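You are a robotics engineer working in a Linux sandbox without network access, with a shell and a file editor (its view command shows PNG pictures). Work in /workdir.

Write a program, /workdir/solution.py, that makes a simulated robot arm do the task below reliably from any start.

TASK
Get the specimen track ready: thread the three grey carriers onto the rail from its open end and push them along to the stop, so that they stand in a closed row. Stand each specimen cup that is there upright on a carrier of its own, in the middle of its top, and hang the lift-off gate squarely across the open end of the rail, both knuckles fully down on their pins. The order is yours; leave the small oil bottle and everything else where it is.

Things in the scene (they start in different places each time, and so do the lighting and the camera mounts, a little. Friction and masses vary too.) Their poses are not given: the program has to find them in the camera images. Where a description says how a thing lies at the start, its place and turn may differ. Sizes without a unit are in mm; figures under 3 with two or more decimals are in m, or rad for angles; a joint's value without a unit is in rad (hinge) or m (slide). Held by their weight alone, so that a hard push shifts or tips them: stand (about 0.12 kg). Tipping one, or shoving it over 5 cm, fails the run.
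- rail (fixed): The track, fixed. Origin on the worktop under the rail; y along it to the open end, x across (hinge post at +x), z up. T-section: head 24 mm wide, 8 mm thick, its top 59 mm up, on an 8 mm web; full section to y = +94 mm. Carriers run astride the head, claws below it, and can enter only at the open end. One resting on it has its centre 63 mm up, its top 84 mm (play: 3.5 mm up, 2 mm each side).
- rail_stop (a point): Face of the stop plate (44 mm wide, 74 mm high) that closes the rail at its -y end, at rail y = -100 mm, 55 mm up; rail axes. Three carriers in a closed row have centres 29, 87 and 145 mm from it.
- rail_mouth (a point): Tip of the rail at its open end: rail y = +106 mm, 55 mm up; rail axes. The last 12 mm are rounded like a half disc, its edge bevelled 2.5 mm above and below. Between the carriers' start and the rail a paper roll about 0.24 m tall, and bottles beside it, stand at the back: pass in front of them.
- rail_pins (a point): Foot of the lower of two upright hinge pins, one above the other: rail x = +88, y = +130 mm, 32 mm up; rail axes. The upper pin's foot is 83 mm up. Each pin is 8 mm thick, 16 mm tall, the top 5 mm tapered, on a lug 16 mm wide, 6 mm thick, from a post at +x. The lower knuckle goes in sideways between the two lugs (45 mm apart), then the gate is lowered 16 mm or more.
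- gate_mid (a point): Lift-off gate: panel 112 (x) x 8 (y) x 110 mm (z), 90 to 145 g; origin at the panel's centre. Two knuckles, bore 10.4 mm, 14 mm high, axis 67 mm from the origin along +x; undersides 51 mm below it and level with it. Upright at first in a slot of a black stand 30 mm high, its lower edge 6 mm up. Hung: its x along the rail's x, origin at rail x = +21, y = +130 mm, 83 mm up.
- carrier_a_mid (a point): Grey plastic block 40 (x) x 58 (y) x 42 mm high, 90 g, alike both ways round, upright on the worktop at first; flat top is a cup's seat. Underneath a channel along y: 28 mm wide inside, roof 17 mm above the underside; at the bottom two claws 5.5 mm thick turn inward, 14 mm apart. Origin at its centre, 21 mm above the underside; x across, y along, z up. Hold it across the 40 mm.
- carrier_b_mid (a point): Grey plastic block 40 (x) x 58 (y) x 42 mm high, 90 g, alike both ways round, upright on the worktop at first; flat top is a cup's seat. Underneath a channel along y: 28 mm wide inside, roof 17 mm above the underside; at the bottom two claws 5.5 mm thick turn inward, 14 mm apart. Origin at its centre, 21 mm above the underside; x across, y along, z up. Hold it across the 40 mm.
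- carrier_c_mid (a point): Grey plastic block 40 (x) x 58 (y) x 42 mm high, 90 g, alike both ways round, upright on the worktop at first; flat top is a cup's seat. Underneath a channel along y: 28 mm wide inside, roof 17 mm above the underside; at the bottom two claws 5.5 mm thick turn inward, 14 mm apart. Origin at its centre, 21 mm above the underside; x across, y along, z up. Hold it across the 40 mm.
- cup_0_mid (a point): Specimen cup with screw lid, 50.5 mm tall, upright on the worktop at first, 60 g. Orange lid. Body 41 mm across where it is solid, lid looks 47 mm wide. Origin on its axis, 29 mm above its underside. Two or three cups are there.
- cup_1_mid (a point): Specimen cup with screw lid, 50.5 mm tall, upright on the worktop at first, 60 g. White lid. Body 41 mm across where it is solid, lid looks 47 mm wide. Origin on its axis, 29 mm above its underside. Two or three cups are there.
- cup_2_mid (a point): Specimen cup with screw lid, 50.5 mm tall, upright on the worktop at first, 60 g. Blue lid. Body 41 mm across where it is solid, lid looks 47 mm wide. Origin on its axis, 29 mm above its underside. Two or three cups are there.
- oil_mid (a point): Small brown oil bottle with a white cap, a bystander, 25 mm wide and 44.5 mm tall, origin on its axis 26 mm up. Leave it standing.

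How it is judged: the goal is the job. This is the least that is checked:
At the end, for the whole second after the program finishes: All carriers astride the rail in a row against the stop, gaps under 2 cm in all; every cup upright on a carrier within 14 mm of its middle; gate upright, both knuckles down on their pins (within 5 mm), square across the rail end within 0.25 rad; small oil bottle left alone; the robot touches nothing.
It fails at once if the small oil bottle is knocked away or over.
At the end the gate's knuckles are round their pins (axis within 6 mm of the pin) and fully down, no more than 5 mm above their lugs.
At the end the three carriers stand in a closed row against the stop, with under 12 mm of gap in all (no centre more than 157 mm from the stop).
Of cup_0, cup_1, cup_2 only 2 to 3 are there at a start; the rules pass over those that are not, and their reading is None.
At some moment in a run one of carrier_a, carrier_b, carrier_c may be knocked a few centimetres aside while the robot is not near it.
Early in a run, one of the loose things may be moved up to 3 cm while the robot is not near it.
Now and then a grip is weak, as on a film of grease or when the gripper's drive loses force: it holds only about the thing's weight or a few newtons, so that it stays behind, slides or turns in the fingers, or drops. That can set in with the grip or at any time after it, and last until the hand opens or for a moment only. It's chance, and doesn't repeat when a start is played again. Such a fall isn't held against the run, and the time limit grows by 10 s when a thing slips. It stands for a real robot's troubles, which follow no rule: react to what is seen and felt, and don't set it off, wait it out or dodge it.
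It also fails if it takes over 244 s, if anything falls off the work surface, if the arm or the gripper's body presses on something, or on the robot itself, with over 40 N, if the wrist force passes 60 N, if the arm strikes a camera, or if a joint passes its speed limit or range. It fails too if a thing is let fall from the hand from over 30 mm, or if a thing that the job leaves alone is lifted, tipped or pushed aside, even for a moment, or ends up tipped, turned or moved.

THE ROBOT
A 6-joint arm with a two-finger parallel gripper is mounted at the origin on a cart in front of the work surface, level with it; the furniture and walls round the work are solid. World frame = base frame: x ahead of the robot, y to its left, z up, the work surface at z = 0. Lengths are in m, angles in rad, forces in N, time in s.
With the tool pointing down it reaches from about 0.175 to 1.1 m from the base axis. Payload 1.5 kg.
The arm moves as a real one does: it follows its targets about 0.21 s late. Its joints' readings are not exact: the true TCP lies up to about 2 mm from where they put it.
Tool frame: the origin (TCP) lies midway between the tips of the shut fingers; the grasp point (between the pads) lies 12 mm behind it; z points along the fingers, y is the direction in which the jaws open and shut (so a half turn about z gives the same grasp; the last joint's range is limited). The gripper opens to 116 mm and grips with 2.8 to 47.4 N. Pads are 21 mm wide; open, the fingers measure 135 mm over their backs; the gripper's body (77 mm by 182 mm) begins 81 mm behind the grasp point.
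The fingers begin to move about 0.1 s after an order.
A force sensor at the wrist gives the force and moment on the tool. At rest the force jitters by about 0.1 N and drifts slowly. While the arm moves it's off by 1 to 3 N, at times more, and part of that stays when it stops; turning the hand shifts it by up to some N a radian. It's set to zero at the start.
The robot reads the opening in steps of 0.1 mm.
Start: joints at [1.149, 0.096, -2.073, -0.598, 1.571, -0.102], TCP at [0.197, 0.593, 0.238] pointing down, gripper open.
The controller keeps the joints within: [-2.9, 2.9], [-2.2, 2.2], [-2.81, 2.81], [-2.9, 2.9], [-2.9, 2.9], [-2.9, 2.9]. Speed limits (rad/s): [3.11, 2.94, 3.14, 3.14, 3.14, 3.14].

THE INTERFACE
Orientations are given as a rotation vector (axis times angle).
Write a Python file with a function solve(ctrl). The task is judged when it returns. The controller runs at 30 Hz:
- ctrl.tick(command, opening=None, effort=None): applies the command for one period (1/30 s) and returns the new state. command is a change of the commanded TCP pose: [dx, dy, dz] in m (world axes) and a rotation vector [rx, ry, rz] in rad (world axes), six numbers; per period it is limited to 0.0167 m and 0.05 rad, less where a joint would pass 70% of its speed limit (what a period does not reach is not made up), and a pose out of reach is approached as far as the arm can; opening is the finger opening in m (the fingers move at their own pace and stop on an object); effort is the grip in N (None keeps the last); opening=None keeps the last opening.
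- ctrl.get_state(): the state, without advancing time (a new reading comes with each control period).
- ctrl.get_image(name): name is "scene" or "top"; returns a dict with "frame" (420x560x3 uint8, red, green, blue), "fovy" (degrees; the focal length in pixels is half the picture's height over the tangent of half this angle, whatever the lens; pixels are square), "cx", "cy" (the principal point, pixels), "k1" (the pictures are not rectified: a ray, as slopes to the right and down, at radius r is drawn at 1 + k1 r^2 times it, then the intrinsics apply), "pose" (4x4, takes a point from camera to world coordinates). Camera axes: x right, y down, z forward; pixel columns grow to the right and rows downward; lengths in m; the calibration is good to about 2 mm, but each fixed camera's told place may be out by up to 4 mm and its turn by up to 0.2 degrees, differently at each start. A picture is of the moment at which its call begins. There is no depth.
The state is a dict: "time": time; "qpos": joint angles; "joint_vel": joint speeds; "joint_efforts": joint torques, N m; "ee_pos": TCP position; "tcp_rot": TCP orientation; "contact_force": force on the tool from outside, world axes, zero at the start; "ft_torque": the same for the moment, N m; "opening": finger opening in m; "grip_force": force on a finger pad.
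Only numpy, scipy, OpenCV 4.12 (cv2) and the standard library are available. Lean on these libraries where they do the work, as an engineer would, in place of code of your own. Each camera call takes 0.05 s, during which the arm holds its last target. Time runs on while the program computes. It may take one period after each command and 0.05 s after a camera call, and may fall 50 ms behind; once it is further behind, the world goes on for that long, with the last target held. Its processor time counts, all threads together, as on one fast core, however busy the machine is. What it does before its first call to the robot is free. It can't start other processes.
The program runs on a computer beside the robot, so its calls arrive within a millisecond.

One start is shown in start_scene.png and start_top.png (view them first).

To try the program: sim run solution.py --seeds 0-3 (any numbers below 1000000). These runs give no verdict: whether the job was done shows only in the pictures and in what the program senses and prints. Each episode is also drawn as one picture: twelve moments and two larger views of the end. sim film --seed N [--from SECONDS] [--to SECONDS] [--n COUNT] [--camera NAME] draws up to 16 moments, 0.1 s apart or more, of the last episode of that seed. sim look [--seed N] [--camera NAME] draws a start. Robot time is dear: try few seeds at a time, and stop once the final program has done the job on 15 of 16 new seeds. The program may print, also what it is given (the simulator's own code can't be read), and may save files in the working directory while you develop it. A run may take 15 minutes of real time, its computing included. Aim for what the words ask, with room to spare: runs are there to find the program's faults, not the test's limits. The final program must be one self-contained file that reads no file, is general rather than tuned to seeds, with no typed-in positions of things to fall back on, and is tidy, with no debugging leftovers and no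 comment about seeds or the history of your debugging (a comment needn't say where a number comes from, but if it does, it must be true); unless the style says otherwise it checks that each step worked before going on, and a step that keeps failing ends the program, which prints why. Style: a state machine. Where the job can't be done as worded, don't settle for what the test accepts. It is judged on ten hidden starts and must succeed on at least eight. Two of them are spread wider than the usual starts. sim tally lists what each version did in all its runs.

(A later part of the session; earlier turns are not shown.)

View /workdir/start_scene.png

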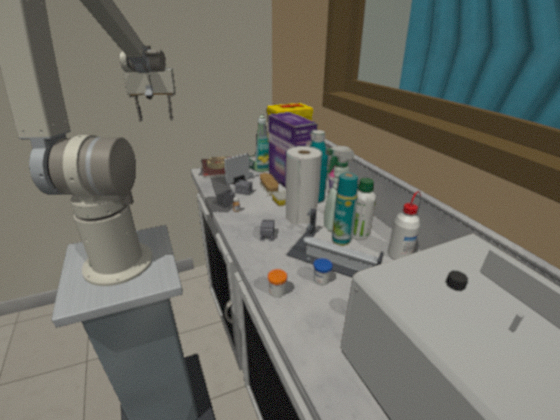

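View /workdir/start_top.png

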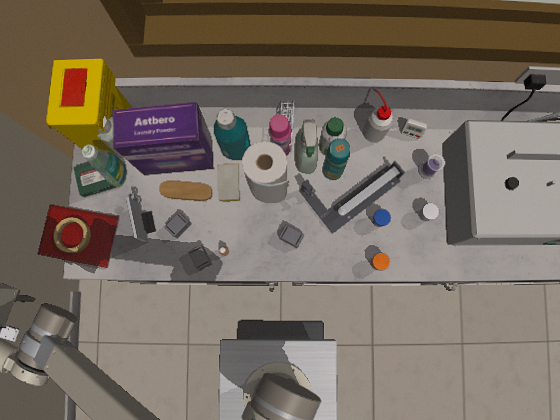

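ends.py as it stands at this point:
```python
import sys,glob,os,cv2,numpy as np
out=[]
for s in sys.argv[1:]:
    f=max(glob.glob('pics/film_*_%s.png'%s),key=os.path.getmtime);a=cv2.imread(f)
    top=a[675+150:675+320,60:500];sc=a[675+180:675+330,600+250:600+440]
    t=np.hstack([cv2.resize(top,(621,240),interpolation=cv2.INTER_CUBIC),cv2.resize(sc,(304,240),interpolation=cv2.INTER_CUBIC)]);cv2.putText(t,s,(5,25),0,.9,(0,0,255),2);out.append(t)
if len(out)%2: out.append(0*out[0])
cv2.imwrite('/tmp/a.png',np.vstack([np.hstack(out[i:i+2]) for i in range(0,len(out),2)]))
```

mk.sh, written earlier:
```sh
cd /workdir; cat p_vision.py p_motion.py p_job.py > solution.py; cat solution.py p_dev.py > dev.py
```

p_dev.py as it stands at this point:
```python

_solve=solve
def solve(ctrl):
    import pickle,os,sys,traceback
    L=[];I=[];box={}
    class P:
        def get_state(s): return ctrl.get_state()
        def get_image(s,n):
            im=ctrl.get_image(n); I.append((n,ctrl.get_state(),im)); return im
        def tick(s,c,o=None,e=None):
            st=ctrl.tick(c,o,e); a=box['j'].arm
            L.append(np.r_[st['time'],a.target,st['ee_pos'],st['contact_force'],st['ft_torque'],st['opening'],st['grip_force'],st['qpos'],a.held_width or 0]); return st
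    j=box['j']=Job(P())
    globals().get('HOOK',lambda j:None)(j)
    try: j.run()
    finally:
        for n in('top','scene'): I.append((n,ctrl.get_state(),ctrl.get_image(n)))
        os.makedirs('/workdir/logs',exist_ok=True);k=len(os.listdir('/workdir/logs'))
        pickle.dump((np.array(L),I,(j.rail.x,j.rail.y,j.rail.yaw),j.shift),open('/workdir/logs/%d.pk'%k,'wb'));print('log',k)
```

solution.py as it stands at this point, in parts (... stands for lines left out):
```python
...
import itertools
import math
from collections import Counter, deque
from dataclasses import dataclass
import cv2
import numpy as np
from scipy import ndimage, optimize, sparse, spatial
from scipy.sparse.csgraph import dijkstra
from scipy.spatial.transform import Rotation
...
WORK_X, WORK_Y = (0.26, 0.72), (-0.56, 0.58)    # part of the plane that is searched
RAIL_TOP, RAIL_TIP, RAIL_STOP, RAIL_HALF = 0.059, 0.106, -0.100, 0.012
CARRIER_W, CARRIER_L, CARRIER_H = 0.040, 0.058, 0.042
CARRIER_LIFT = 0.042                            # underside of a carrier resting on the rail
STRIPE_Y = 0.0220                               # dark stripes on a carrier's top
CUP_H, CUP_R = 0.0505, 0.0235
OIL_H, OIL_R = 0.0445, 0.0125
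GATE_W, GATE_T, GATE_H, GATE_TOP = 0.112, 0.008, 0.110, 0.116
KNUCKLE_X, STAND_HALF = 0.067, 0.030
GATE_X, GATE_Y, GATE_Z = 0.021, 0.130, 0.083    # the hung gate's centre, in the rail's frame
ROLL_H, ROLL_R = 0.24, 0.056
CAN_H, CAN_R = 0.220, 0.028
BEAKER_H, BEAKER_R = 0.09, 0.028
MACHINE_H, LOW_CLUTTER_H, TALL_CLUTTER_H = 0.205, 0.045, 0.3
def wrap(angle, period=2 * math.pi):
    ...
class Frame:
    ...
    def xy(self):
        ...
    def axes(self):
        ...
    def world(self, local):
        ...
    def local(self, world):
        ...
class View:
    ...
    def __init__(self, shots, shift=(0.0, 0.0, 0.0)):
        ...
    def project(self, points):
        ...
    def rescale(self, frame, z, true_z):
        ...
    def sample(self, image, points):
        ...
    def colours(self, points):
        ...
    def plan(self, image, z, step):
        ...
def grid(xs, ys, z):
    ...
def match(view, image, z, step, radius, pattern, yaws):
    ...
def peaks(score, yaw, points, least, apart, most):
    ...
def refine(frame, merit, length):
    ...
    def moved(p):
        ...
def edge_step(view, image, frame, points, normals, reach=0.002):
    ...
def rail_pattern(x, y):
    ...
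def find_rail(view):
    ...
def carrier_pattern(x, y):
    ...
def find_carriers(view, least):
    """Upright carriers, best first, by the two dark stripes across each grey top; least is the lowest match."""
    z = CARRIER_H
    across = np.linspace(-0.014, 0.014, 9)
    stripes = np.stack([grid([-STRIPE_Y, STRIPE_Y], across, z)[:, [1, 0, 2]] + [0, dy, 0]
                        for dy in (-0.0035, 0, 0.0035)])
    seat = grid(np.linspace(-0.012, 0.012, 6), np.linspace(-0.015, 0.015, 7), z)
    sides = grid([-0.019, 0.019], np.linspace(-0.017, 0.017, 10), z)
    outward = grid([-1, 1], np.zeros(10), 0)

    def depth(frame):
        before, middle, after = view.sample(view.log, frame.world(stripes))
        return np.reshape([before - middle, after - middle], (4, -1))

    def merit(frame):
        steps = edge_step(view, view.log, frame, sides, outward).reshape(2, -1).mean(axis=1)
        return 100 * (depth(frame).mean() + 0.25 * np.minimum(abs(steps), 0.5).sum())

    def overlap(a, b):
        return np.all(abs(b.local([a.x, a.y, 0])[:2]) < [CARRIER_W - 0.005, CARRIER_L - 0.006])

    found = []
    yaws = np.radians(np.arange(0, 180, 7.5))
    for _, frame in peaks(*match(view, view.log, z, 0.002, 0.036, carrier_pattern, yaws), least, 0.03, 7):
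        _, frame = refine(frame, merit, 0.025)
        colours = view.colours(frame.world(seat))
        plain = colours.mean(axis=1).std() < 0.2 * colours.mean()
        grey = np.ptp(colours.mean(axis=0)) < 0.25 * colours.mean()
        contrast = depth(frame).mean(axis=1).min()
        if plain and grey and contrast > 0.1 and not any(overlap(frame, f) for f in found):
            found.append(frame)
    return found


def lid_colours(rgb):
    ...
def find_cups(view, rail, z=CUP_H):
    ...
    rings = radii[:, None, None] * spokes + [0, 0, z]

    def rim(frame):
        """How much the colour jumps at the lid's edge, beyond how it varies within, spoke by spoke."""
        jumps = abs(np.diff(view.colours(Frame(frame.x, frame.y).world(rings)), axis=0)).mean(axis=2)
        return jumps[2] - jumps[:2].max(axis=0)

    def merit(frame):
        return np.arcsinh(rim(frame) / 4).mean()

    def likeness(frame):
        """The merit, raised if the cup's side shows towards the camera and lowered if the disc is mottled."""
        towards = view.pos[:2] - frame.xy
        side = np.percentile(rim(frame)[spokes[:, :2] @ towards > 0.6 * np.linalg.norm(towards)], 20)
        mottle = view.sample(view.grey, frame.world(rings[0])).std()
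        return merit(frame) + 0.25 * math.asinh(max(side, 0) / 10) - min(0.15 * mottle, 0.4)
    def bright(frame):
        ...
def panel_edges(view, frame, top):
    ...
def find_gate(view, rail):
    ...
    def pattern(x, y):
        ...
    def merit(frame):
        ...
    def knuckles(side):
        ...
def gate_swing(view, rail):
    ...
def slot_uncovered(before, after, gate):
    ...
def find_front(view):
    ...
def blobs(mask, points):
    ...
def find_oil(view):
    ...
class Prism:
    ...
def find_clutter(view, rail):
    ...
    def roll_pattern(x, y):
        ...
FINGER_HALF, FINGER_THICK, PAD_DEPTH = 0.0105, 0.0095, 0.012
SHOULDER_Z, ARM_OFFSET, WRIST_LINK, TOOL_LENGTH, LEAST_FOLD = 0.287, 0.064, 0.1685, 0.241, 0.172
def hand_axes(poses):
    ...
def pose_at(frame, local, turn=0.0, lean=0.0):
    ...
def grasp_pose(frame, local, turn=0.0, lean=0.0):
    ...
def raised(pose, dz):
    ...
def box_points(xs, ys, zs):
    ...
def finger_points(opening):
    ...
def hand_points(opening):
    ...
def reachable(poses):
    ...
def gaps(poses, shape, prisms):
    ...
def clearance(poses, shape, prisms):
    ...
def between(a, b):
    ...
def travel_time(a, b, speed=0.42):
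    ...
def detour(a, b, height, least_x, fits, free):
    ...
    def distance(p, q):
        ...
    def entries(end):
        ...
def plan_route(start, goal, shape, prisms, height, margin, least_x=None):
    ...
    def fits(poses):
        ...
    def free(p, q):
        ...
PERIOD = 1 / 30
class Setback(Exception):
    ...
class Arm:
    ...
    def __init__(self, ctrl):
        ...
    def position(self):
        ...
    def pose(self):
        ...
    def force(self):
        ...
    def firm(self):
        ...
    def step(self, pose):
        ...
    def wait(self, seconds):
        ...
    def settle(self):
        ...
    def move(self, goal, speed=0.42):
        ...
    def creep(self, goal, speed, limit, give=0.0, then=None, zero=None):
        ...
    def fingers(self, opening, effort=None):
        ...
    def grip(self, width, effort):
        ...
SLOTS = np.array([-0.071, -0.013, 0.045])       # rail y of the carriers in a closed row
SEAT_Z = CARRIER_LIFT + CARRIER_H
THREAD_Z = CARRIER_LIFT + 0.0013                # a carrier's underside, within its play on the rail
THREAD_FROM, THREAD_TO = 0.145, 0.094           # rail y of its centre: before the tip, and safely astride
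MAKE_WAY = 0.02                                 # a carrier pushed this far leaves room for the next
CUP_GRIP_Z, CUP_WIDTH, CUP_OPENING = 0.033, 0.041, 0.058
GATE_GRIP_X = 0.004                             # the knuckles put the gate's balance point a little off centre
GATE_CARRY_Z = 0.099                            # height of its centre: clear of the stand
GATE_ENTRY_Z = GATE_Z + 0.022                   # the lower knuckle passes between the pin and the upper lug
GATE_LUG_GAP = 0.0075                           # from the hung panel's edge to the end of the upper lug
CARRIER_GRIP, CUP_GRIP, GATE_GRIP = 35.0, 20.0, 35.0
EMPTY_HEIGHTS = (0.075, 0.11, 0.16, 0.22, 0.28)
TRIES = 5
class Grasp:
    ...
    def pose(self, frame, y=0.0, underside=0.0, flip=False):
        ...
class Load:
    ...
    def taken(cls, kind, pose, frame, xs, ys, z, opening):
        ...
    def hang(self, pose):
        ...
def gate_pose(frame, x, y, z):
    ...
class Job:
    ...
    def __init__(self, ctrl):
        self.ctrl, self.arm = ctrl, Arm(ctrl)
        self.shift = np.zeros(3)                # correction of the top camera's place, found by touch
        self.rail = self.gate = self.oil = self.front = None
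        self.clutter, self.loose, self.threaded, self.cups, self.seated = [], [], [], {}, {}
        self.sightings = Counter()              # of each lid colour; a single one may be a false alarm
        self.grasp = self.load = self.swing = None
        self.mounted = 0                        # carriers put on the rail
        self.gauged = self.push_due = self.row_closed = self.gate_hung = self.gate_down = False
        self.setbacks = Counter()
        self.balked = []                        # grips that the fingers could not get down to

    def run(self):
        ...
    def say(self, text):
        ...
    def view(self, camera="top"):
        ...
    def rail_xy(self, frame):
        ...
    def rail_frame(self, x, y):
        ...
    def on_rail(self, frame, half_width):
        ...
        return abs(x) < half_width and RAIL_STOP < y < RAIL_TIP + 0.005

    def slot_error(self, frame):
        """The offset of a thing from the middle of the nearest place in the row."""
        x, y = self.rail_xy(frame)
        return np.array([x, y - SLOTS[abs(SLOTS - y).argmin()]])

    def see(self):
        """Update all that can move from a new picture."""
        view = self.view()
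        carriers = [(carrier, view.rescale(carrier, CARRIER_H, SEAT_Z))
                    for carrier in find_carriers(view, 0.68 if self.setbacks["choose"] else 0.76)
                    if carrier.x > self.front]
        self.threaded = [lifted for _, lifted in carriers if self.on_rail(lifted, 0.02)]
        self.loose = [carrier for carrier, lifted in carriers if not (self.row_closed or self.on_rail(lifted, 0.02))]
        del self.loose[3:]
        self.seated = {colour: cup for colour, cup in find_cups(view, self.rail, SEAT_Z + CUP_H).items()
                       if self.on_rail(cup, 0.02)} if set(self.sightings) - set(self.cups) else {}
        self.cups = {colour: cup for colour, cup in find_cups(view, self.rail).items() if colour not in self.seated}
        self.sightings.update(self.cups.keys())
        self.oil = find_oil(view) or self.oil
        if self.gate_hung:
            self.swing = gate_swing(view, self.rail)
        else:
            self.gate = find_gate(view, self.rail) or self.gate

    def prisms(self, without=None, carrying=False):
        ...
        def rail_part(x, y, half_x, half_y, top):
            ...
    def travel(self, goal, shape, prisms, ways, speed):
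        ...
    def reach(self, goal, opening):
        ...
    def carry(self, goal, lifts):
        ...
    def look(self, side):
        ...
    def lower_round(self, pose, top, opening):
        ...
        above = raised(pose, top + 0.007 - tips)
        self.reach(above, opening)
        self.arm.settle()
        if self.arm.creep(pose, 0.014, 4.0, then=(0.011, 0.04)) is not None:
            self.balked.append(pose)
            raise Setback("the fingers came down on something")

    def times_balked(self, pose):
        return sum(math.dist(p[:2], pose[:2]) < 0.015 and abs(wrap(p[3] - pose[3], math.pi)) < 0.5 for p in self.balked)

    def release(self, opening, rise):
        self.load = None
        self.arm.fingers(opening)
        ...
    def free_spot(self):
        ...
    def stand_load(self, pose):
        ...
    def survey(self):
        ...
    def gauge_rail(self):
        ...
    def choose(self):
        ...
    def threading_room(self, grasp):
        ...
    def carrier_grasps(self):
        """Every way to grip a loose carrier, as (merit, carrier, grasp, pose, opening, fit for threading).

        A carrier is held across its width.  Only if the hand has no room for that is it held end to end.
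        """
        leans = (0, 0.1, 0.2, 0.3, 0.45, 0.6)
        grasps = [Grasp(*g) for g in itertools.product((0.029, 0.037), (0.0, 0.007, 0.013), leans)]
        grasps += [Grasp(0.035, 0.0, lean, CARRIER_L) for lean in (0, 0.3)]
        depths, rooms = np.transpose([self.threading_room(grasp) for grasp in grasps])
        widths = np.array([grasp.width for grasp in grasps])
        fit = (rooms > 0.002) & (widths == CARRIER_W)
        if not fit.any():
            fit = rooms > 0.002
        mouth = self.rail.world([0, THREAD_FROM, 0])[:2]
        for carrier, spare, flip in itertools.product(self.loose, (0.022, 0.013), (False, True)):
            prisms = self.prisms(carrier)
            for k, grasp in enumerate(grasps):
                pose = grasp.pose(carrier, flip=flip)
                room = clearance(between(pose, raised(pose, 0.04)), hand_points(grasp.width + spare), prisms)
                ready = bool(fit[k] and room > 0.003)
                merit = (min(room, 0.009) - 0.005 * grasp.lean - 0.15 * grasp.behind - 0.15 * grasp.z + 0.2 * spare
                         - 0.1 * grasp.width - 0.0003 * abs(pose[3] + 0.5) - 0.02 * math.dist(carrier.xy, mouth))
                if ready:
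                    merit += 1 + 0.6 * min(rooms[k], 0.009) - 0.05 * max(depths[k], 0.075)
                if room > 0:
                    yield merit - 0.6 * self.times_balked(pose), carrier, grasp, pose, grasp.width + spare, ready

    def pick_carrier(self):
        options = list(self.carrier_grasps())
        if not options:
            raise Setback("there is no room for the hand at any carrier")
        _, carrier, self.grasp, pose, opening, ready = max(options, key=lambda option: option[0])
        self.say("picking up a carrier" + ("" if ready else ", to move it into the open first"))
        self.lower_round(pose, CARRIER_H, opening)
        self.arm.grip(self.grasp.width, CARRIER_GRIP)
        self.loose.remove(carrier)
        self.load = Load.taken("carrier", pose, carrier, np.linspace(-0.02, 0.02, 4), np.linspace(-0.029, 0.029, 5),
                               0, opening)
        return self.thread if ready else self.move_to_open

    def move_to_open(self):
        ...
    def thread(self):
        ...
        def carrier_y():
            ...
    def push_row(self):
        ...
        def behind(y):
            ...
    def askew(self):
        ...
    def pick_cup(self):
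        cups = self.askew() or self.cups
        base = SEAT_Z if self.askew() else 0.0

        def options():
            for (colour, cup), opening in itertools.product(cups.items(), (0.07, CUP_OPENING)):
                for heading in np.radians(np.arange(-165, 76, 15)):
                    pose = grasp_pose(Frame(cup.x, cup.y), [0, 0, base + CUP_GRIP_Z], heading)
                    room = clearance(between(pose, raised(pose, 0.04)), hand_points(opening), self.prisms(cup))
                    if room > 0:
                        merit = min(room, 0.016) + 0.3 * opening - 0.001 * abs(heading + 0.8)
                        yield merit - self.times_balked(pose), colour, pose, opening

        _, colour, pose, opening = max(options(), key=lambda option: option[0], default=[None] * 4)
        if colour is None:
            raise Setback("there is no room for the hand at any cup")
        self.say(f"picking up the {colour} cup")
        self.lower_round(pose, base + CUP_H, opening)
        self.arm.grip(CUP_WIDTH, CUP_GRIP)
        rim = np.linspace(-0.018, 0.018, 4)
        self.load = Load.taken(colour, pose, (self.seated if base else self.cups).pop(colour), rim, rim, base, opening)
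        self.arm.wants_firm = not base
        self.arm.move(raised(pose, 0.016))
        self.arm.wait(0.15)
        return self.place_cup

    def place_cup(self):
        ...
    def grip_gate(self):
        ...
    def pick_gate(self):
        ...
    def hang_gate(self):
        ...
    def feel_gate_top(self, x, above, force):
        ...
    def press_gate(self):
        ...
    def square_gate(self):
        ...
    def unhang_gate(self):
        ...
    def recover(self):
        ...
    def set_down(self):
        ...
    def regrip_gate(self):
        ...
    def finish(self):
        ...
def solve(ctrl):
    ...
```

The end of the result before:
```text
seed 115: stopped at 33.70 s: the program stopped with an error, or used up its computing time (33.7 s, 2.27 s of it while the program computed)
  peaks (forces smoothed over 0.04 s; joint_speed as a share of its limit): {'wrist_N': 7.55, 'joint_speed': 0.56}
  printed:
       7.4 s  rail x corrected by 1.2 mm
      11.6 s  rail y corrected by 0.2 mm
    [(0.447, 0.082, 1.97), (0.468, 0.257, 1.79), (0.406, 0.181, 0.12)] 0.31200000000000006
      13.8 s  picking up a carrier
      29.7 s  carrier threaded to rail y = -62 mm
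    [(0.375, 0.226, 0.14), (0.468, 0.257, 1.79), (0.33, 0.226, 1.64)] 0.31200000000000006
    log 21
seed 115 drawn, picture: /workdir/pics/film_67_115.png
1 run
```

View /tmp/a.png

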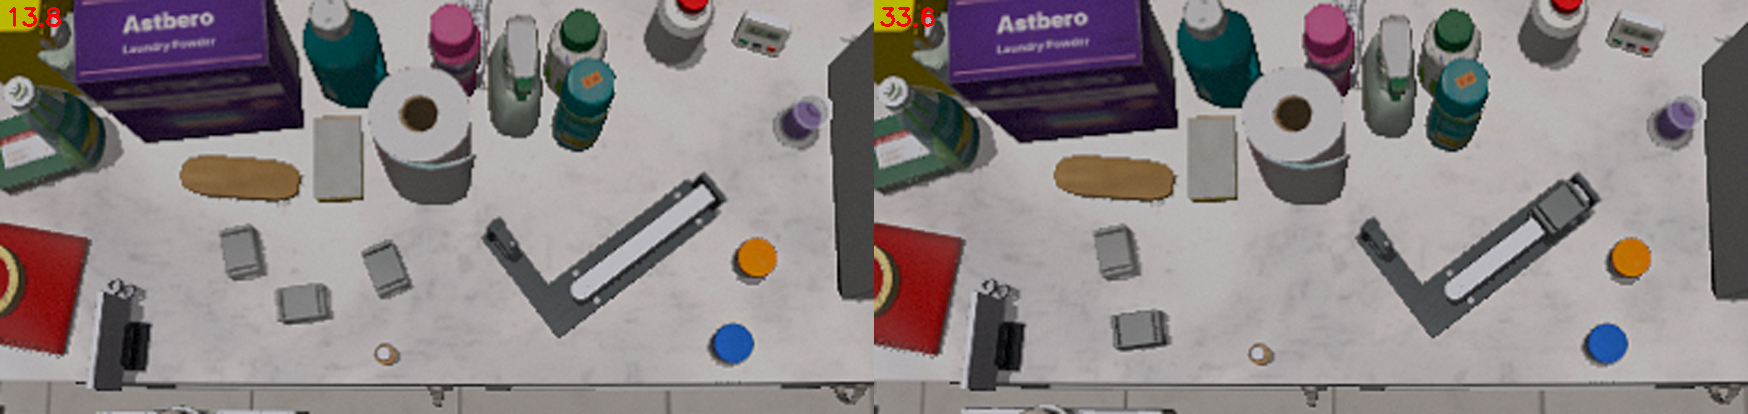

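```bash
cd /workdir && cat > t13.py <<'E'
import pickle,numpy as np,types,sys
src=open('/workdir/solution.py').read().replace("for _, frame in peaks(*match(view, view.log, z, 0.002","for sc, frame in peaks(*match(view, view.log, z, 0.002").replace("            found.append(frame)\n","""            found.append(frame)
            e=[abs(edge_step(view, view.log, frame, sides, outward, r).reshape(2, -1).mean(axis=1)) for r in (.003,.005)]
            D.append([frame.x,frame.y,sc,contrast,*sorted(e[0]),*sorted(e[1]),colours.mean()])\n""")
m=types.ModuleType('m');sys.modules['m']=m;m.D=[];exec(src,m.__dict__)
np.set_printoptions(precision=3,suppress=True,linewidth=150)
R=[];G=[]
for k in range(23):
    v=m.View(pickle.load(open('d/g%d.pk'%k,'rb'))['top'][:2]);m.D.clear();m.find_carriers(v,.68);D=[d for d in m.D if d[0]>.312];R+=D[:3];G+=D[3:]
R=np.array(R);print('real min',R.min(0),'\np5',np.percentile(R,5,axis=0),'\nmax',R.max(0));print('ghosts\n',np.array(G))
L,I,r,sh=pickle.load(open('logs/21.pk','rb'));T=[i for i in I if i[0]=='top']
v=m.View([t[2] for t in T[-3:-1]],sh);m.D.clear();m.find_carriers(v,.68);print(np.array(m.D))
E
python3 t13.py
```

```text
real min [ 0.352 -0.045  0.823  0.295  0.019  0.1    0.011  0.072 96.1  ] 
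p5 [ 0.356 -0.021  0.863  0.378  0.14   0.299  0.058  0.133 97.459] 
max [  0.491   0.346   0.946   0.944   0.499   1.278   0.486   1.5   139.081]
ghosts
 [[  0.334   0.524   0.699   0.113   0.002   0.082   0.006   0.07  178.5  ]
 [  0.333  -0.26    0.693   0.152   0.002   0.005   0.005   0.008 157.945]
 [  0.33    0.299   0.806   0.206   0.006   0.009   0.001   0.013 155.834]]
[[  0.519  -0.283   0.896   0.333   0.437   0.591   0.376   0.641  98.458]
 [  0.375   0.226   0.892   0.301   0.401   0.882   0.337   0.692 113.714]
 [  0.468   0.257   0.875   0.298   0.246   0.464   0.258   0.474 116.299]
 [  0.33    0.226   0.8     0.389   0.004   0.008   0.015   0.019 154.509]]
```

```bash
cd /workdir && python3 - <<'E'
def rep(a,b):
    global p
    assert p.count(a)==1,a
    p=p.replace(a,b)
p=open('p_vision.py').read()
rep('''    def merit(frame):
        steps = edge_step(view, view.log, frame, sides, outward).reshape(2, -1).mean(axis=1)
        return 100 * (depth(frame).mean() + 0.25 * np.minimum(abs(steps), 0.5).sum())
''','''    def side_steps(frame, reach):
        return abs(edge_step(view, view.log, frame, sides, outward, reach).reshape(2, -1).mean(axis=1))

    def merit(frame):
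        return 100 * (depth(frame).mean() + 0.25 * np.minimum(side_steps(frame, 0.002), 0.5).sum())
''')
rep('''        contrast = depth(frame).mean(axis=1).min()
        if plain and grey and contrast > 0.1 and not any''','''        marked = depth(frame).mean(axis=1).min() > 0.1 and side_steps(frame, 0.003).max() > 0.035
        if plain and grey and marked and not any''')
open('p_vision.py','w').write(p)
p=open('p_job.py').read()
rep('''        self.balked = []                        # grips that the fingers could not get down to
''','''        self.balked = []                        # poses at which a grip did not work
        self.empty = []                         # places where the fingers shut on nothing
''')
rep('''    def see(self):
''','''    def felt_empty(self, frame):
        return any(math.dist(frame.xy, place.xy) < 0.006 for place in self.empty)

    def see(self):
''')
rep('''                    if carrier.x > self.front]''','''                    if carrier.x > self.front and not self.felt_empty(carrier)]''')
rep('''        self.cups = {colour: cup for colour, cup in find_cups(view, self.rail).items() if colour not in self.seated}
''','''        self.cups = {colour: cup for colour, cup in find_cups(view, self.rail).items()
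                     if colour not in self.seated and not self.felt_empty(cup)}
''')
rep('''    def times_balked(self, pose):''','''    def take_hold(self, thing, pose, width, effort):
        """Grip a thing.  If that fails, note the pose, and the place too if nothing was there."""
        try:
            self.arm.grip(width, effort)
        except Setback:
            self.balked.append(pose)
            if self.arm.state["opening"] < 0.005:
                self.empty.append(thing)
                self.sightings -= Counter({colour: 99 for colour, cup in self.cups.items() if cup is thing})
            raise

    def times_balked(self, pose):''')
rep("self.arm.grip(self.grasp.width, CARRIER_GRIP)","self.take_hold(carrier, pose, self.grasp.width, CARRIER_GRIP)")
rep("self.arm.grip(CUP_WIDTH, CUP_GRIP)","self.take_hold(cups[colour], pose, CUP_WIDTH, CUP_GRIP)")
rep("self.sightings -= Counter({colour: 99 for colour, cup in self.cups.items() if cup is thing})","self.sightings = Counter({c: n for c, n in self.sightings.items() if self.cups.get(c) is not thing})")
rep('''        for carrier, spare, flip in itertools.product(self.loose, (0.022, 0.013), (False, True)):
''','''        likeliest = self.loose[:max(3 - self.mounted, 1)]
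        for carrier, spare, flip in itertools.product(likeliest, (0.022, 0.013), (False, True)):
''')
open('p_job.py','w').write(p)
E
sh mk.sh; awk 'length>120' solution.py; sed -i 's/frame.y,sc,contrast,/frame.y,sc,0,/' t13.py; python3 t13.py; python3 t9.py 0 12 | cut -c1-60; python3 - <<'E'
import sys;sys.path.insert(0,'/workdir')
from solution import *
import pickle,importlib.util
# compare carriers found with/without the side test over logged looks
src=open('/workdir/solution.py').read().replace("side_steps(frame, 0.003).max() > 0.035","(D.append((side_steps(frame, 0.003).max(),frame.x,frame.y)) or True)")
import types;m=types.ModuleType('m');sys.modules['m']=m;m.D=[];exec(src,m.__dict__)
low=[];n=0
for k in (2,4,5,6,9,10,11,12,13,14,20):
    L,I,r,sh=pickle.load(open('/workdir/logs/%d.pk'%k,'rb'));T=[i for i in I if i[0]=='top']
    for j in range(0,len(T)-1,2):
        v=m.View([t[2] for t in T[j:j+2]],sh);m.D.clear();F=m.find_carriers(v,.76);n+=len(F)
        low+=[(k,j,np.round(d,3)) for d in m.D if d[0]<.12 and any(f.x==d[1] for f in F)]
print(n,*low,sep='\n')
E
```

```text
real min [ 0.352 -0.045  0.823  0.     0.019  0.1    0.011  0.072 96.1  ] 
p5 [ 0.356 -0.021  0.863  0.     0.14   0.299  0.058  0.133 97.459] 
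max [  0.491   0.346   0.946   0.      0.499   1.278   0.486   1.5   139.081]
ghosts
 [[  0.334   0.524   0.699   0.      0.002   0.082   0.006   0.07  178.5  ]]
[[  0.519  -0.283   0.896   0.      0.437   0.591   0.376   0.641  98.458]
 [  0.375   0.226   0.892   0.      0.401   0.882   0.337   0.692 113.714]
 [  0.468   0.257   0.875   0.      0.246   0.464   0.258   0.474 116.299]]
0 ok ['HIGH'] rail 0.44 -0.23 0.76 cuproom 0 move 53 cpu 1.6
1 ok [] rail 0.51 -0.22 0.37 cuproom 0 move 50 cpu 1.3
2 ok [] rail 0.48 -0.29 0.71 cuproom 0 move 51 cpu 1.4
3 ok [] rail 0.45 -0.30 0.70 cuproom 0 move 52 cpu 1.1
4 ok [] rail 0.57 -0.27 0.79 cuproom 0 move 56 cpu 1.2
5 ok [] rail 0.55 -0.23 0.56 cuproom 0 move 55 cpu 1.4
6 ok [] rail 0.51 -0.29 0.48 cuproom 0 move 51 cpu 1.4
7 ok [] rail 0.52 -0.22 0.69 cuproom 0 move 56 cpu 1.4
8 ok [] rail 0.48 -0.21 0.46 cuproom 0 move 52 cpu 1.4
9 ok [] rail 0.56 -0.30 0.60 cuproom 0 move 54 cpu 1.2
10 ok ['HIGH'] rail 0.57 -0.31 0.71 cuproom 0 move 57 cpu 1.
11 ok [] rail 0.46 -0.27 0.60 cuproom 0 move 51 cpu 1.1
244
(5, 0, array([0.042, 0.468, 0.253]))
(5, 2, array([0.092, 0.468, 0.254]))
```

```bash
cd /workdir && sed -i 's/side_steps(frame, 0.003).max() > 0.035/side_steps(frame, 0.003).max() > 0.02/' p_vision.py && sh mk.sh && md5sum solution.py; sim run solution.py --seeds 115 > r115b.txt 2>&1 & sim run solution.py --seeds 119-121 > r119.txt 2>&1; wait; cat r115b.txt r119.txt | grep -v "picking up\|corrected by\|threaded to\|printed\|drawn" | cut -c1-200; python3 ends.py 115 119 120 121
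```

View /tmp/a.png

```text
e3747ad562c63237fad1da12b3afe478  solution.py
seed 115: ran (134.4 s, 5.87 s of it while the program computed)
  peaks (forces smoothed over 0.04 s; joint_speed as a share of its limit): {'wrist_N': 16.19, 'joint_speed': 0.56}
      73.0 s  row closed, its end +0.4 mm from its place
     131.6 s  gate hung: top -2.4 mm from its height, 2.4 mm lower at the free end
     132.6 s  done: 2 cups within 0.8 mm of the middle, gate -0.02 rad from square
1 run
seed 119: ran (146.14 s, 5.58 s of it while the program computed)
  peaks (forces smoothed over 0.04 s; joint_speed as a share of its limit): {'wrist_N': 12.49, 'joint_speed': 0.51}
      82.6 s  row closed, its end +0.4 mm from its place
     143.1 s  gate hung: top -2.4 mm from its height, 2.5 mm lower at the free end
     144.3 s  done: 2 cups within 2.3 mm of the middle, gate -0.03 rad from square
seed 120: ran (155.91 s, 6.11 s of it while the program computed)
  peaks (forces smoothed over 0.04 s; joint_speed as a share of its limit): {'wrist_N': 14.86, 'joint_speed': 0.69}
      77.8 s  row closed, its end +0.5 mm from its place
     112.0 s  pick_gate: the grip weakened to 30.4 N
     145.8 s  gate hung: top -2.4 mm from its height, 2.4 mm lower at the free end
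     154.1 s  done: 2 cups within 1.4 mm of the middle, gate -0.03 rad from square
seed 121: ran (150.57 s, 5.17 s of it while the program computed)
  peaks (forces smoothed over 0.04 s; joint_speed as a share of its limit): {'wrist_N': 11.2, 'joint_speed': 0.52}
      73.9 s  row closed, its end +0.4 mm from its place
     147.8 s  gate hung: top -2.4 mm from its height, 2.4 mm lower at the free end
     148.8 s  done: 3 cups within 2.0 mm of the middle, gate -0.03 rad from square
3 run
```

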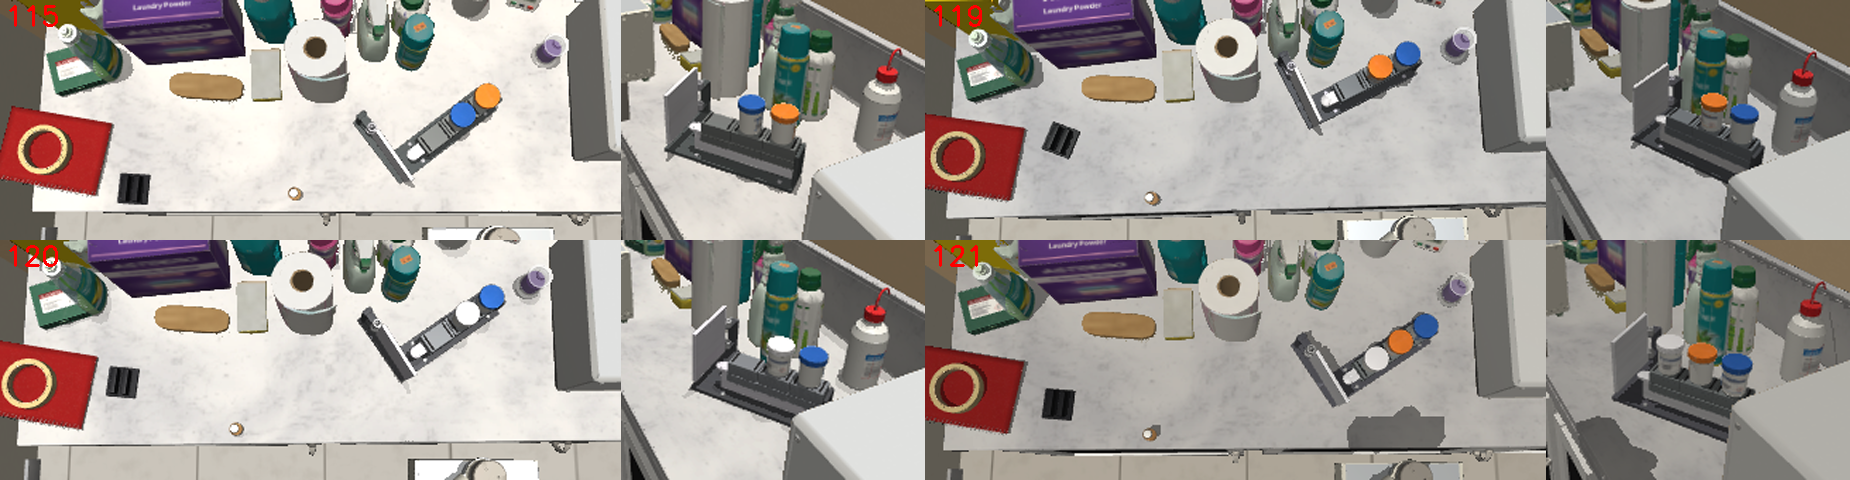

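```bash
cd /workdir && sim run solution.py --seeds 122-125 > r122.txt 2>&1; grep -v "picking up\|corrected by\|threaded to\|printed\|drawn" r122.txt | cut -c1-200; python3 ends.py 122 123 124 125
```

View /tmp/a.png

```text
seed 122: ran (139.25 s, 5.12 s of it while the program computed)
  peaks (forces smoothed over 0.04 s; joint_speed as a share of its limit): {'wrist_N': 11.32, 'joint_speed': 0.57}
      75.5 s  row closed, its end +0.4 mm from its place
     136.4 s  gate hung: top -2.4 mm from its height, 2.4 mm lower at the free end
     137.5 s  done: 2 cups within 3.2 mm of the middle, gate -0.03 rad from square
seed 123: stopped at 254.01 s: out of time (254.01 s, 9.07 s of it while the program computed)
  peaks (forces smoothed over 0.04 s; joint_speed as a share of its limit): {'wrist_N': 10.63, 'joint_speed': 0.66}
      89.0 s  row closed, its end +0.4 mm from its place
seed 124: ran (170.07 s, 8.14 s of it while the program computed)
  peaks (forces smoothed over 0.04 s; joint_speed as a share of its limit): {'wrist_N': 12.63, 'joint_speed': 0.58}
      38.3 s  thread: the grip weakened to 3.5 N
      83.0 s  row closed, its end +0.4 mm from its place
     115.4 s  pick_cup: the grip weakened to 7.3 N
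     167.2 s  gate hung: top -2.4 mm from its height, 2.4 mm lower at the free end
     168.3 s  done: 3 cups within 2.3 mm of the middle, gate -0.03 rad from square
seed 125: ran (169.37 s, 7.27 s of it while the program computed)
  peaks (forces smoothed over 0.04 s; joint_speed as a share of its limit): {'wrist_N': 11.19, 'joint_speed': 0.56}
      83.9 s  row closed, its end +0.4 mm from its place
     131.4 s  pick_gate: the grip weakened to 20.3 N
     166.4 s  gate hung: top -2.4 mm from its height, 2.5 mm lower at the free end
     167.6 s  done: 3 cups within 2.3 mm of the middle, gate -0.03 rad from square
4 run
```

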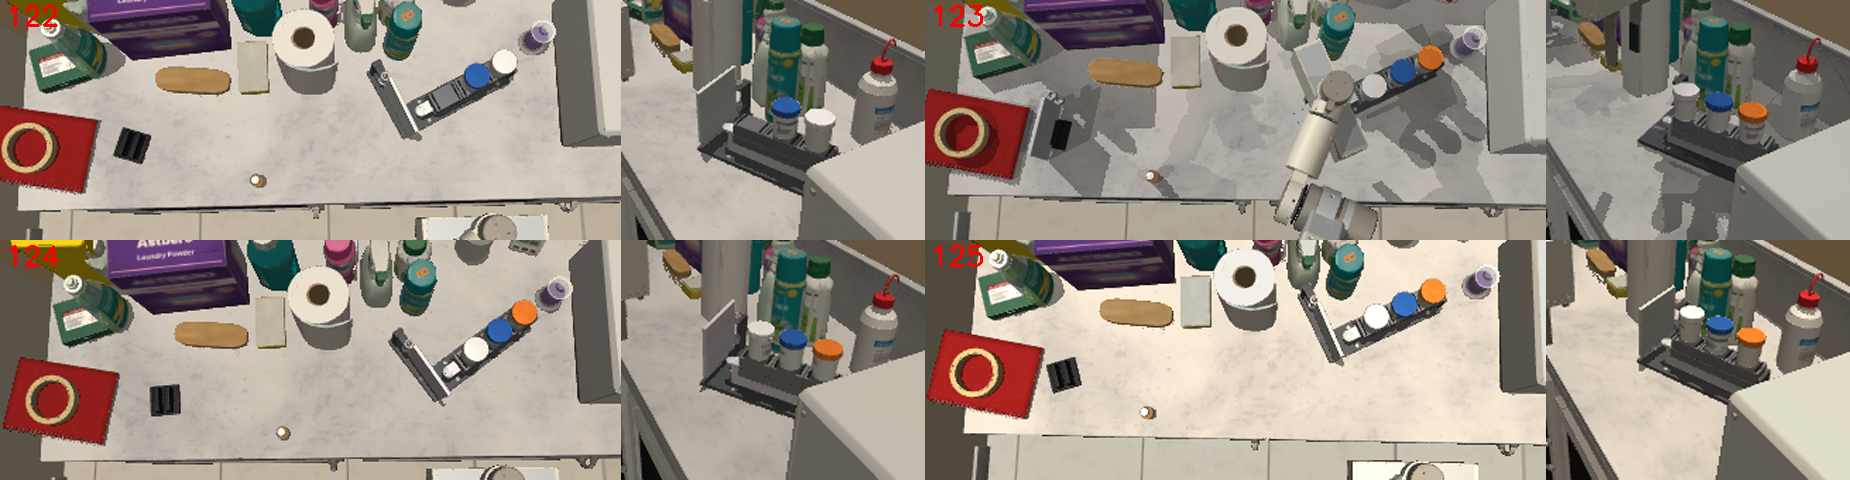

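```bash
cd /workdir && sed -n '/seed 123:/,/seed 124:/p' r122.txt; sim film --seed 123 --from 110 --to 160 --n 16 --camera top
```

```text
seed 123: stopped at 254.01 s: out of time (254.01 s, 9.07 s of it while the program computed)
  peaks (forces smoothed over 0.04 s; joint_speed as a share of its limit): {'wrist_N': 10.63, 'joint_speed': 0.66}
  printed:
       6.2 s  rail x corrected by -6.3 mm
      11.0 s  rail y corrected by -3.6 mm
      13.4 s  picking up a carrier
      26.2 s  carrier threaded to rail y = 85 mm
      37.6 s  picking up a carrier
      51.9 s  carrier threaded to rail y = 87 mm
      64.3 s  picking up a carrier
      80.3 s  carrier threaded to rail y = 87 mm
      89.0 s  row closed, its end +0.4 mm from its place
      90.4 s  picking up the orange cup
     103.9 s  picking up the blue cup
     117.2 s  picking up the white cup
     132.1 s  picking up the white cup
     145.7 s  picking up the white cup
     159.4 s  picking up the white cup
     173.0 s  picking up the white cup
     186.6 s  picking up the white cup
     200.8 s  picking up the white cup
     214.4 s  picking up the white cup
     228.0 s  picking up the white cup
     241.7 s  picking up the white cup
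seed 124: ran (170.07 s, 8.14 s of it while the program computed)
picture: /workdir/pics/part_4_123.png
```

```bash
cd /workdir && cat > hook123.py <<'E'

def HOOK(j):
    pc=j.pick_cup;n=[0]
    def pick_cup():
        print({k:np.round(j.rail_xy(f),4) for k,f in j.seated.items()},{k:np.round(j.rail_xy(f),4) for k,f in j.cups.items()})
        n[0]+=bool(j.askew())
        if n[0]>=2: raise SystemExit
        return pc()
    j.pick_cup=pick_cup
E
cat dev.py hook123.py > dev123.py; sim run dev123.py --seeds 123 | cut -c1-200|tail -18
```

View /workdir/pics/part_4_123.png

```text
      26.4 s  carrier threaded to rail y = 85 mm
      37.8 s  picking up a carrier
      52.3 s  carrier threaded to rail y = 87 mm
      64.7 s  picking up a carrier
      80.8 s  carrier threaded to rail y = 87 mm
      89.6 s  row closed, its end +0.4 mm from its place
    {} {'orange': array([-0.0884,  0.1358]), 'blue': array([-0.1622,  0.0174]), 'white': array([-0.0876,  0.014 ])}
      90.9 s  picking up the orange cup
    {'orange': array([-0.004 , -0.0663])} {'blue': array([-0.1621,  0.0175]), 'white': array([-0.0876,  0.014 ])}
     104.5 s  picking up the blue cup
    {'orange': array([-0.0041, -0.0663]), 'blue': array([-0.0053, -0.0093])} {'white': array([-0.0876,  0.014 ])}
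     117.8 s  picking up the white cup
    {'orange': array([-0.0041, -0.0663]), 'blue': array([-0.0053, -0.0093]), 'white': array([-0.0096,  0.0493])} {}
     132.7 s  picking up the white cup
    {'orange': array([-0.004 , -0.0663]), 'blue': array([-0.0053, -0.0094]), 'white': array([-0.008 ,  0.0525])} {}
    log 22
seed 123 drawn, picture: /workdir/pics/film_76_123.png
1 run
```

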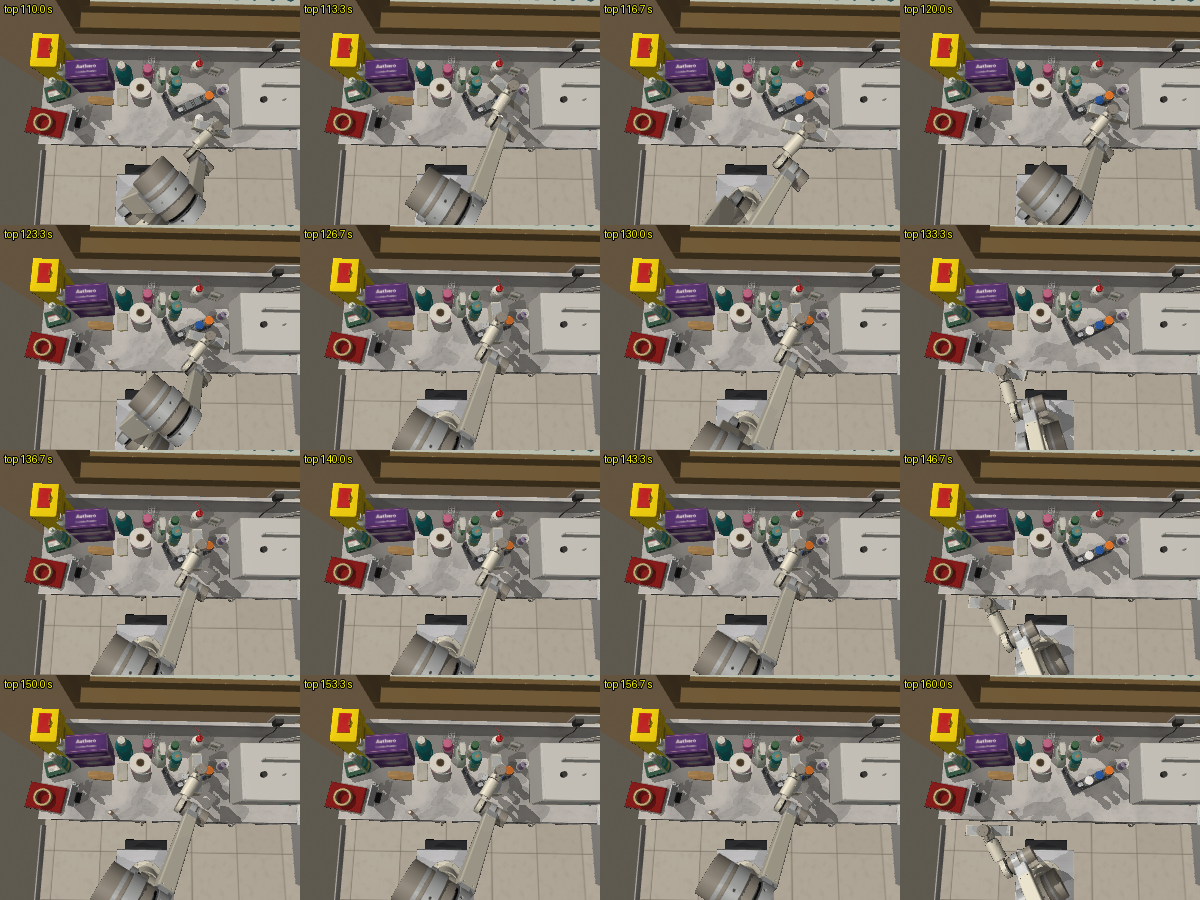

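```bash
cd /workdir && cat > t14.py <<'E'
from solution import *
import pickle,sys
L,I,r,sh=pickle.load(open('logs/22.pk','rb'));T=[i for i in I if i[0]=='top'];rail=Frame(*r);print(r,sh,T[0][2]['pose'][:3,3])
out=[]
for j in (0,len(T)-5,len(T)-3):
    v=View([t[2] for t in T[j:j+2]],sh);print(T[j][1]['time'])
    f=find_rail(v) if j==0 else None
    if f: print('rail again',rail.local([f.x,f.y,0]),f.yaw-rail.yaw)
    c=v.project(rail.world([0,0.02,.09]));x0,y0=int(c[0]-50),int(c[1]-42);K=6
    a=cv2.resize(np.clip(v.rgb[y0:y0+84,x0:x0+100,::-1]*1.2,0,255).astype(np.uint8),None,fx=K,fy=K,interpolation=cv2.INTER_CUBIC)
    def draw(P,col): cv2.polylines(a,[np.int32((v.project(P)-[x0,y0]+.5)*K)],True,col)
    t=np.linspace(0,6.28,40)
    draw(rail.world([[-.012,-.1,.059],[-.012,.094,.059],[0,.106,.059],[.012,.094,.059],[.012,-.1,.059]]),(0,0,255))
    for f in find_cups(v,rail,SEAT_Z+CUP_H).values():
        if j: draw(f.world(np.c_[CUP_R*np.cos(t),CUP_R*np.sin(t),0*t+SEAT_Z+CUP_H]),(0,255,0))
    out.append(a)
cv2.imwrite('/tmp/a.png',np.hstack(out))
for j in range(0,len(T)-1,2):
    v=View([t[2] for t in T[j:j+2]],sh)
    print(round(T[j][1]['time']),[np.round(rail.local([*v.rescale(c,CARRIER_H,SEAT_Z).xy,0])[:2],4) for c in find_carriers(v,.76) if c.y<-.15])
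E
python3 t14.py
```

View /tmp/a.png

```text
(np.float64(0.5494207885317279), np.float64(-0.2682809583184686), np.float64(0.45570528142474775)) [-0.00405139 -0.00599652  0.        ] [ 0.27278642 -0.0053541   1.37428314]
0.05
rail again [-3.54149379e-06 -3.38453426e-06  0.00000000e+00] -0.00011958100087666734
132.7917
146.4083
0 []
1 []
14 []
38 [array([0.0007, 0.0181])]
65 [array([ 0.002 , -0.0415]), array([-0.0018,  0.0202])]
91 [array([-0.0022, -0.0141]), array([-0.0023,  0.0443]), array([ 0.0019, -0.0723])]
105 [array([-0.0024,  0.0444]), array([-0.0024, -0.0138])]
118 [array([-0.0027,  0.0443])]
133 []
146 []
```

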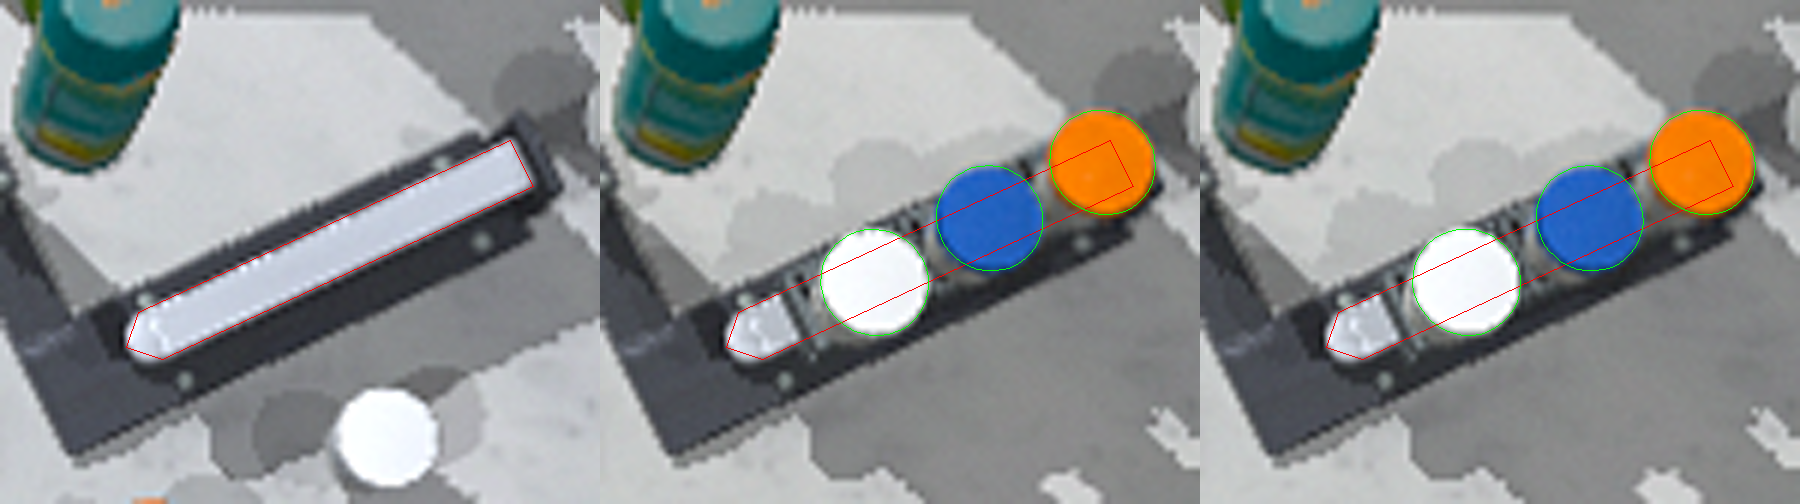

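```bash
cd /workdir && cat > t15.py <<'E'
import pickle,sys,numpy as np
np.set_printoptions(precision=1,suppress=True,linewidth=150)
for k in sys.argv[1:]:
    L=pickle.load(open('logs/%s.pk'%k,'rb'))[0];t=L[:,0];T=L[:,1:6];P=L[:,6:9];q=L[:,17:23]
    rest=[i for i in range(14,len(L)) if np.ptp(T[i-14:i+1],axis=0).max()<1e-9 and (i+1==len(L) or np.abs(T[i+1]-T[i]).max()>1e-9)]
    E=(P[rest]-T[rest,:3])*1e3
    print(k,'max',abs(E).max(0))
    if len(sys.argv)==2:
        for i,e in zip(rest,E): print('%.1f'%t[i],e,np.round(T[i]*1e3))
        v=abs(np.diff(q,axis=0))/np.diff(t)[:,None]/[3.11,2.94,3.14,3.14,3.14,3.14]
        for i in np.flatnonzero(v.max(1)>.6)[::3]: print('fast %.2f'%t[i],v[i].argmax(),round(v[i].max(),2),np.round(T[i]*1e3))
E
python3 t15.py 22; python3 t15.py 2 4 5 6 9 10 11 12 13 14 15 16 17 18 19 20 21
```

```text
22 max [7.  4.  5.7]
5.2 [0.2 0.5 1.1] [ 489. -210.   53.  456.    0.]
8.4 [0.3 0.4 1.2] [ 492. -151.   53.  456.    0.]
17.4 [0.2 0.5 1.1] [  418.    41.    54. -1811.   450.]
22.6 [-0.4  1.1  0.6] [  488.  -143.    61. -1115.   450.]
26.9 [0.4 0.1 0.8] [  514.  -197.    61. -1115.   450.]
30.5 [0.7 0.3 1.7] [ 473. -112.   66.  456.    0.]
40.4 [-5.   3.7  4.7] [ 414.  148.   54. -213.  450.]
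47.1 [-5.7  4.   3.5] [  488.  -143.    61. -1115.   450.]
52.8 [-3.6  1.3  4. ] [  515.  -196.    62. -1115.   450.]
56.3 [-4.6  3.5  5.1] [ 473. -112.   66.  456.    0.]
67.3 [-6.2  3.4  5.4] [431. 271.  54. 737. 450.]
75.3 [-6.8  3.6  4.2] [  488.  -143.    61. -1115.   450.]
81.3 [-5.1  1.3  4.4] [  517.  -195.    62. -1115.   450.]
84.9 [-5.8  3.1  5.7] [ 473. -112.   66.  456.    0.]
93.3 [-6.3  3.2  5.3] [ 410. -185.   58. -262.    0.]
97.3 [-6.   3.1  4.6] [ 410. -185.   21. -262.    0.]
100.2 [-6.6  3.6  5. ] [ 581. -332.  123. -199.    0.]
102.7 [-6.2  3.1  4.7] [ 575. -329.  109. -199.    0.]
107.0 [-6.3  3.2  5.3] [ 396. -324.   58. -262.    0.]
111.0 [-6.2  3.2  4.4] [ 396. -324.   21. -262.    0.]
113.5 [-7.  3.  5.] [ 555. -280.  123. -722.    0.]
116.0 [-5.9  3.8  4.7] [ 549. -277.  109. -722.    0.]
120.3 [-6.4  3.2  5.3] [ 465. -294.   58. -262.    0.]
124.3 [-6.2  3.2  4.2] [ 465. -294.   21. -262.    0.]
127.6 [-6.9  3.4  4.9] [  530.  -228.   123. -1508.     0.]
130.1 [-6.   3.5  4.7] [  523.  -225.   109. -1508.     0.]
135.9 [-6.5  3.8  5.1] [  519.  -228.   142. -1571.     0.]
139.8 [-6.8  3.6  3.5] [  519.  -228.   105. -1571.     0.]
141.2 [-6.4  3.2  5. ] [  530.  -228.   123. -1508.     0.]
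143.8 [-6.   3.5  4.7] [  523.  -225.   108. -1508.     0.]
fast 39.12 3 0.61 [ 354.  180.  112. -131.  277.]
fast 39.23 3 0.66 [ 379.  167.   96. -165.  348.]
fast 39.33 3 0.62 [ 399.  156.   84. -193.  406.]
fast 66.00 3 0.64 [372. 257. 107. 485. 296.]
fast 66.10 3 0.61 [397. 263.  94. 591. 361.]
2 max [0.9 1.4 1.3]
4 max [2.  1.1 1.6]
5 max [1.7 2.5 2.1]
6 max [1.3 1.3 2. ]
9 max [2.  1.1 2.1]
10 max [1.6 1.6 2.1]
11 max [2.  1.2 1.9]
12 max [1.7 1.  1.6]
13 max [1.4 1.6 2.1]
14 max [1.5 1.  1.8]
15 max [2.  1.1 2.1]
16 max [2.2 1.  1.6]
17 max [2.  1.1 2.1]
18 max [0.9 1.1 1.6]
19 max [2.  1.1 2.1]
20 max [1.  1.4 2. ]
21 max [0.5 0.9 1.3]
```

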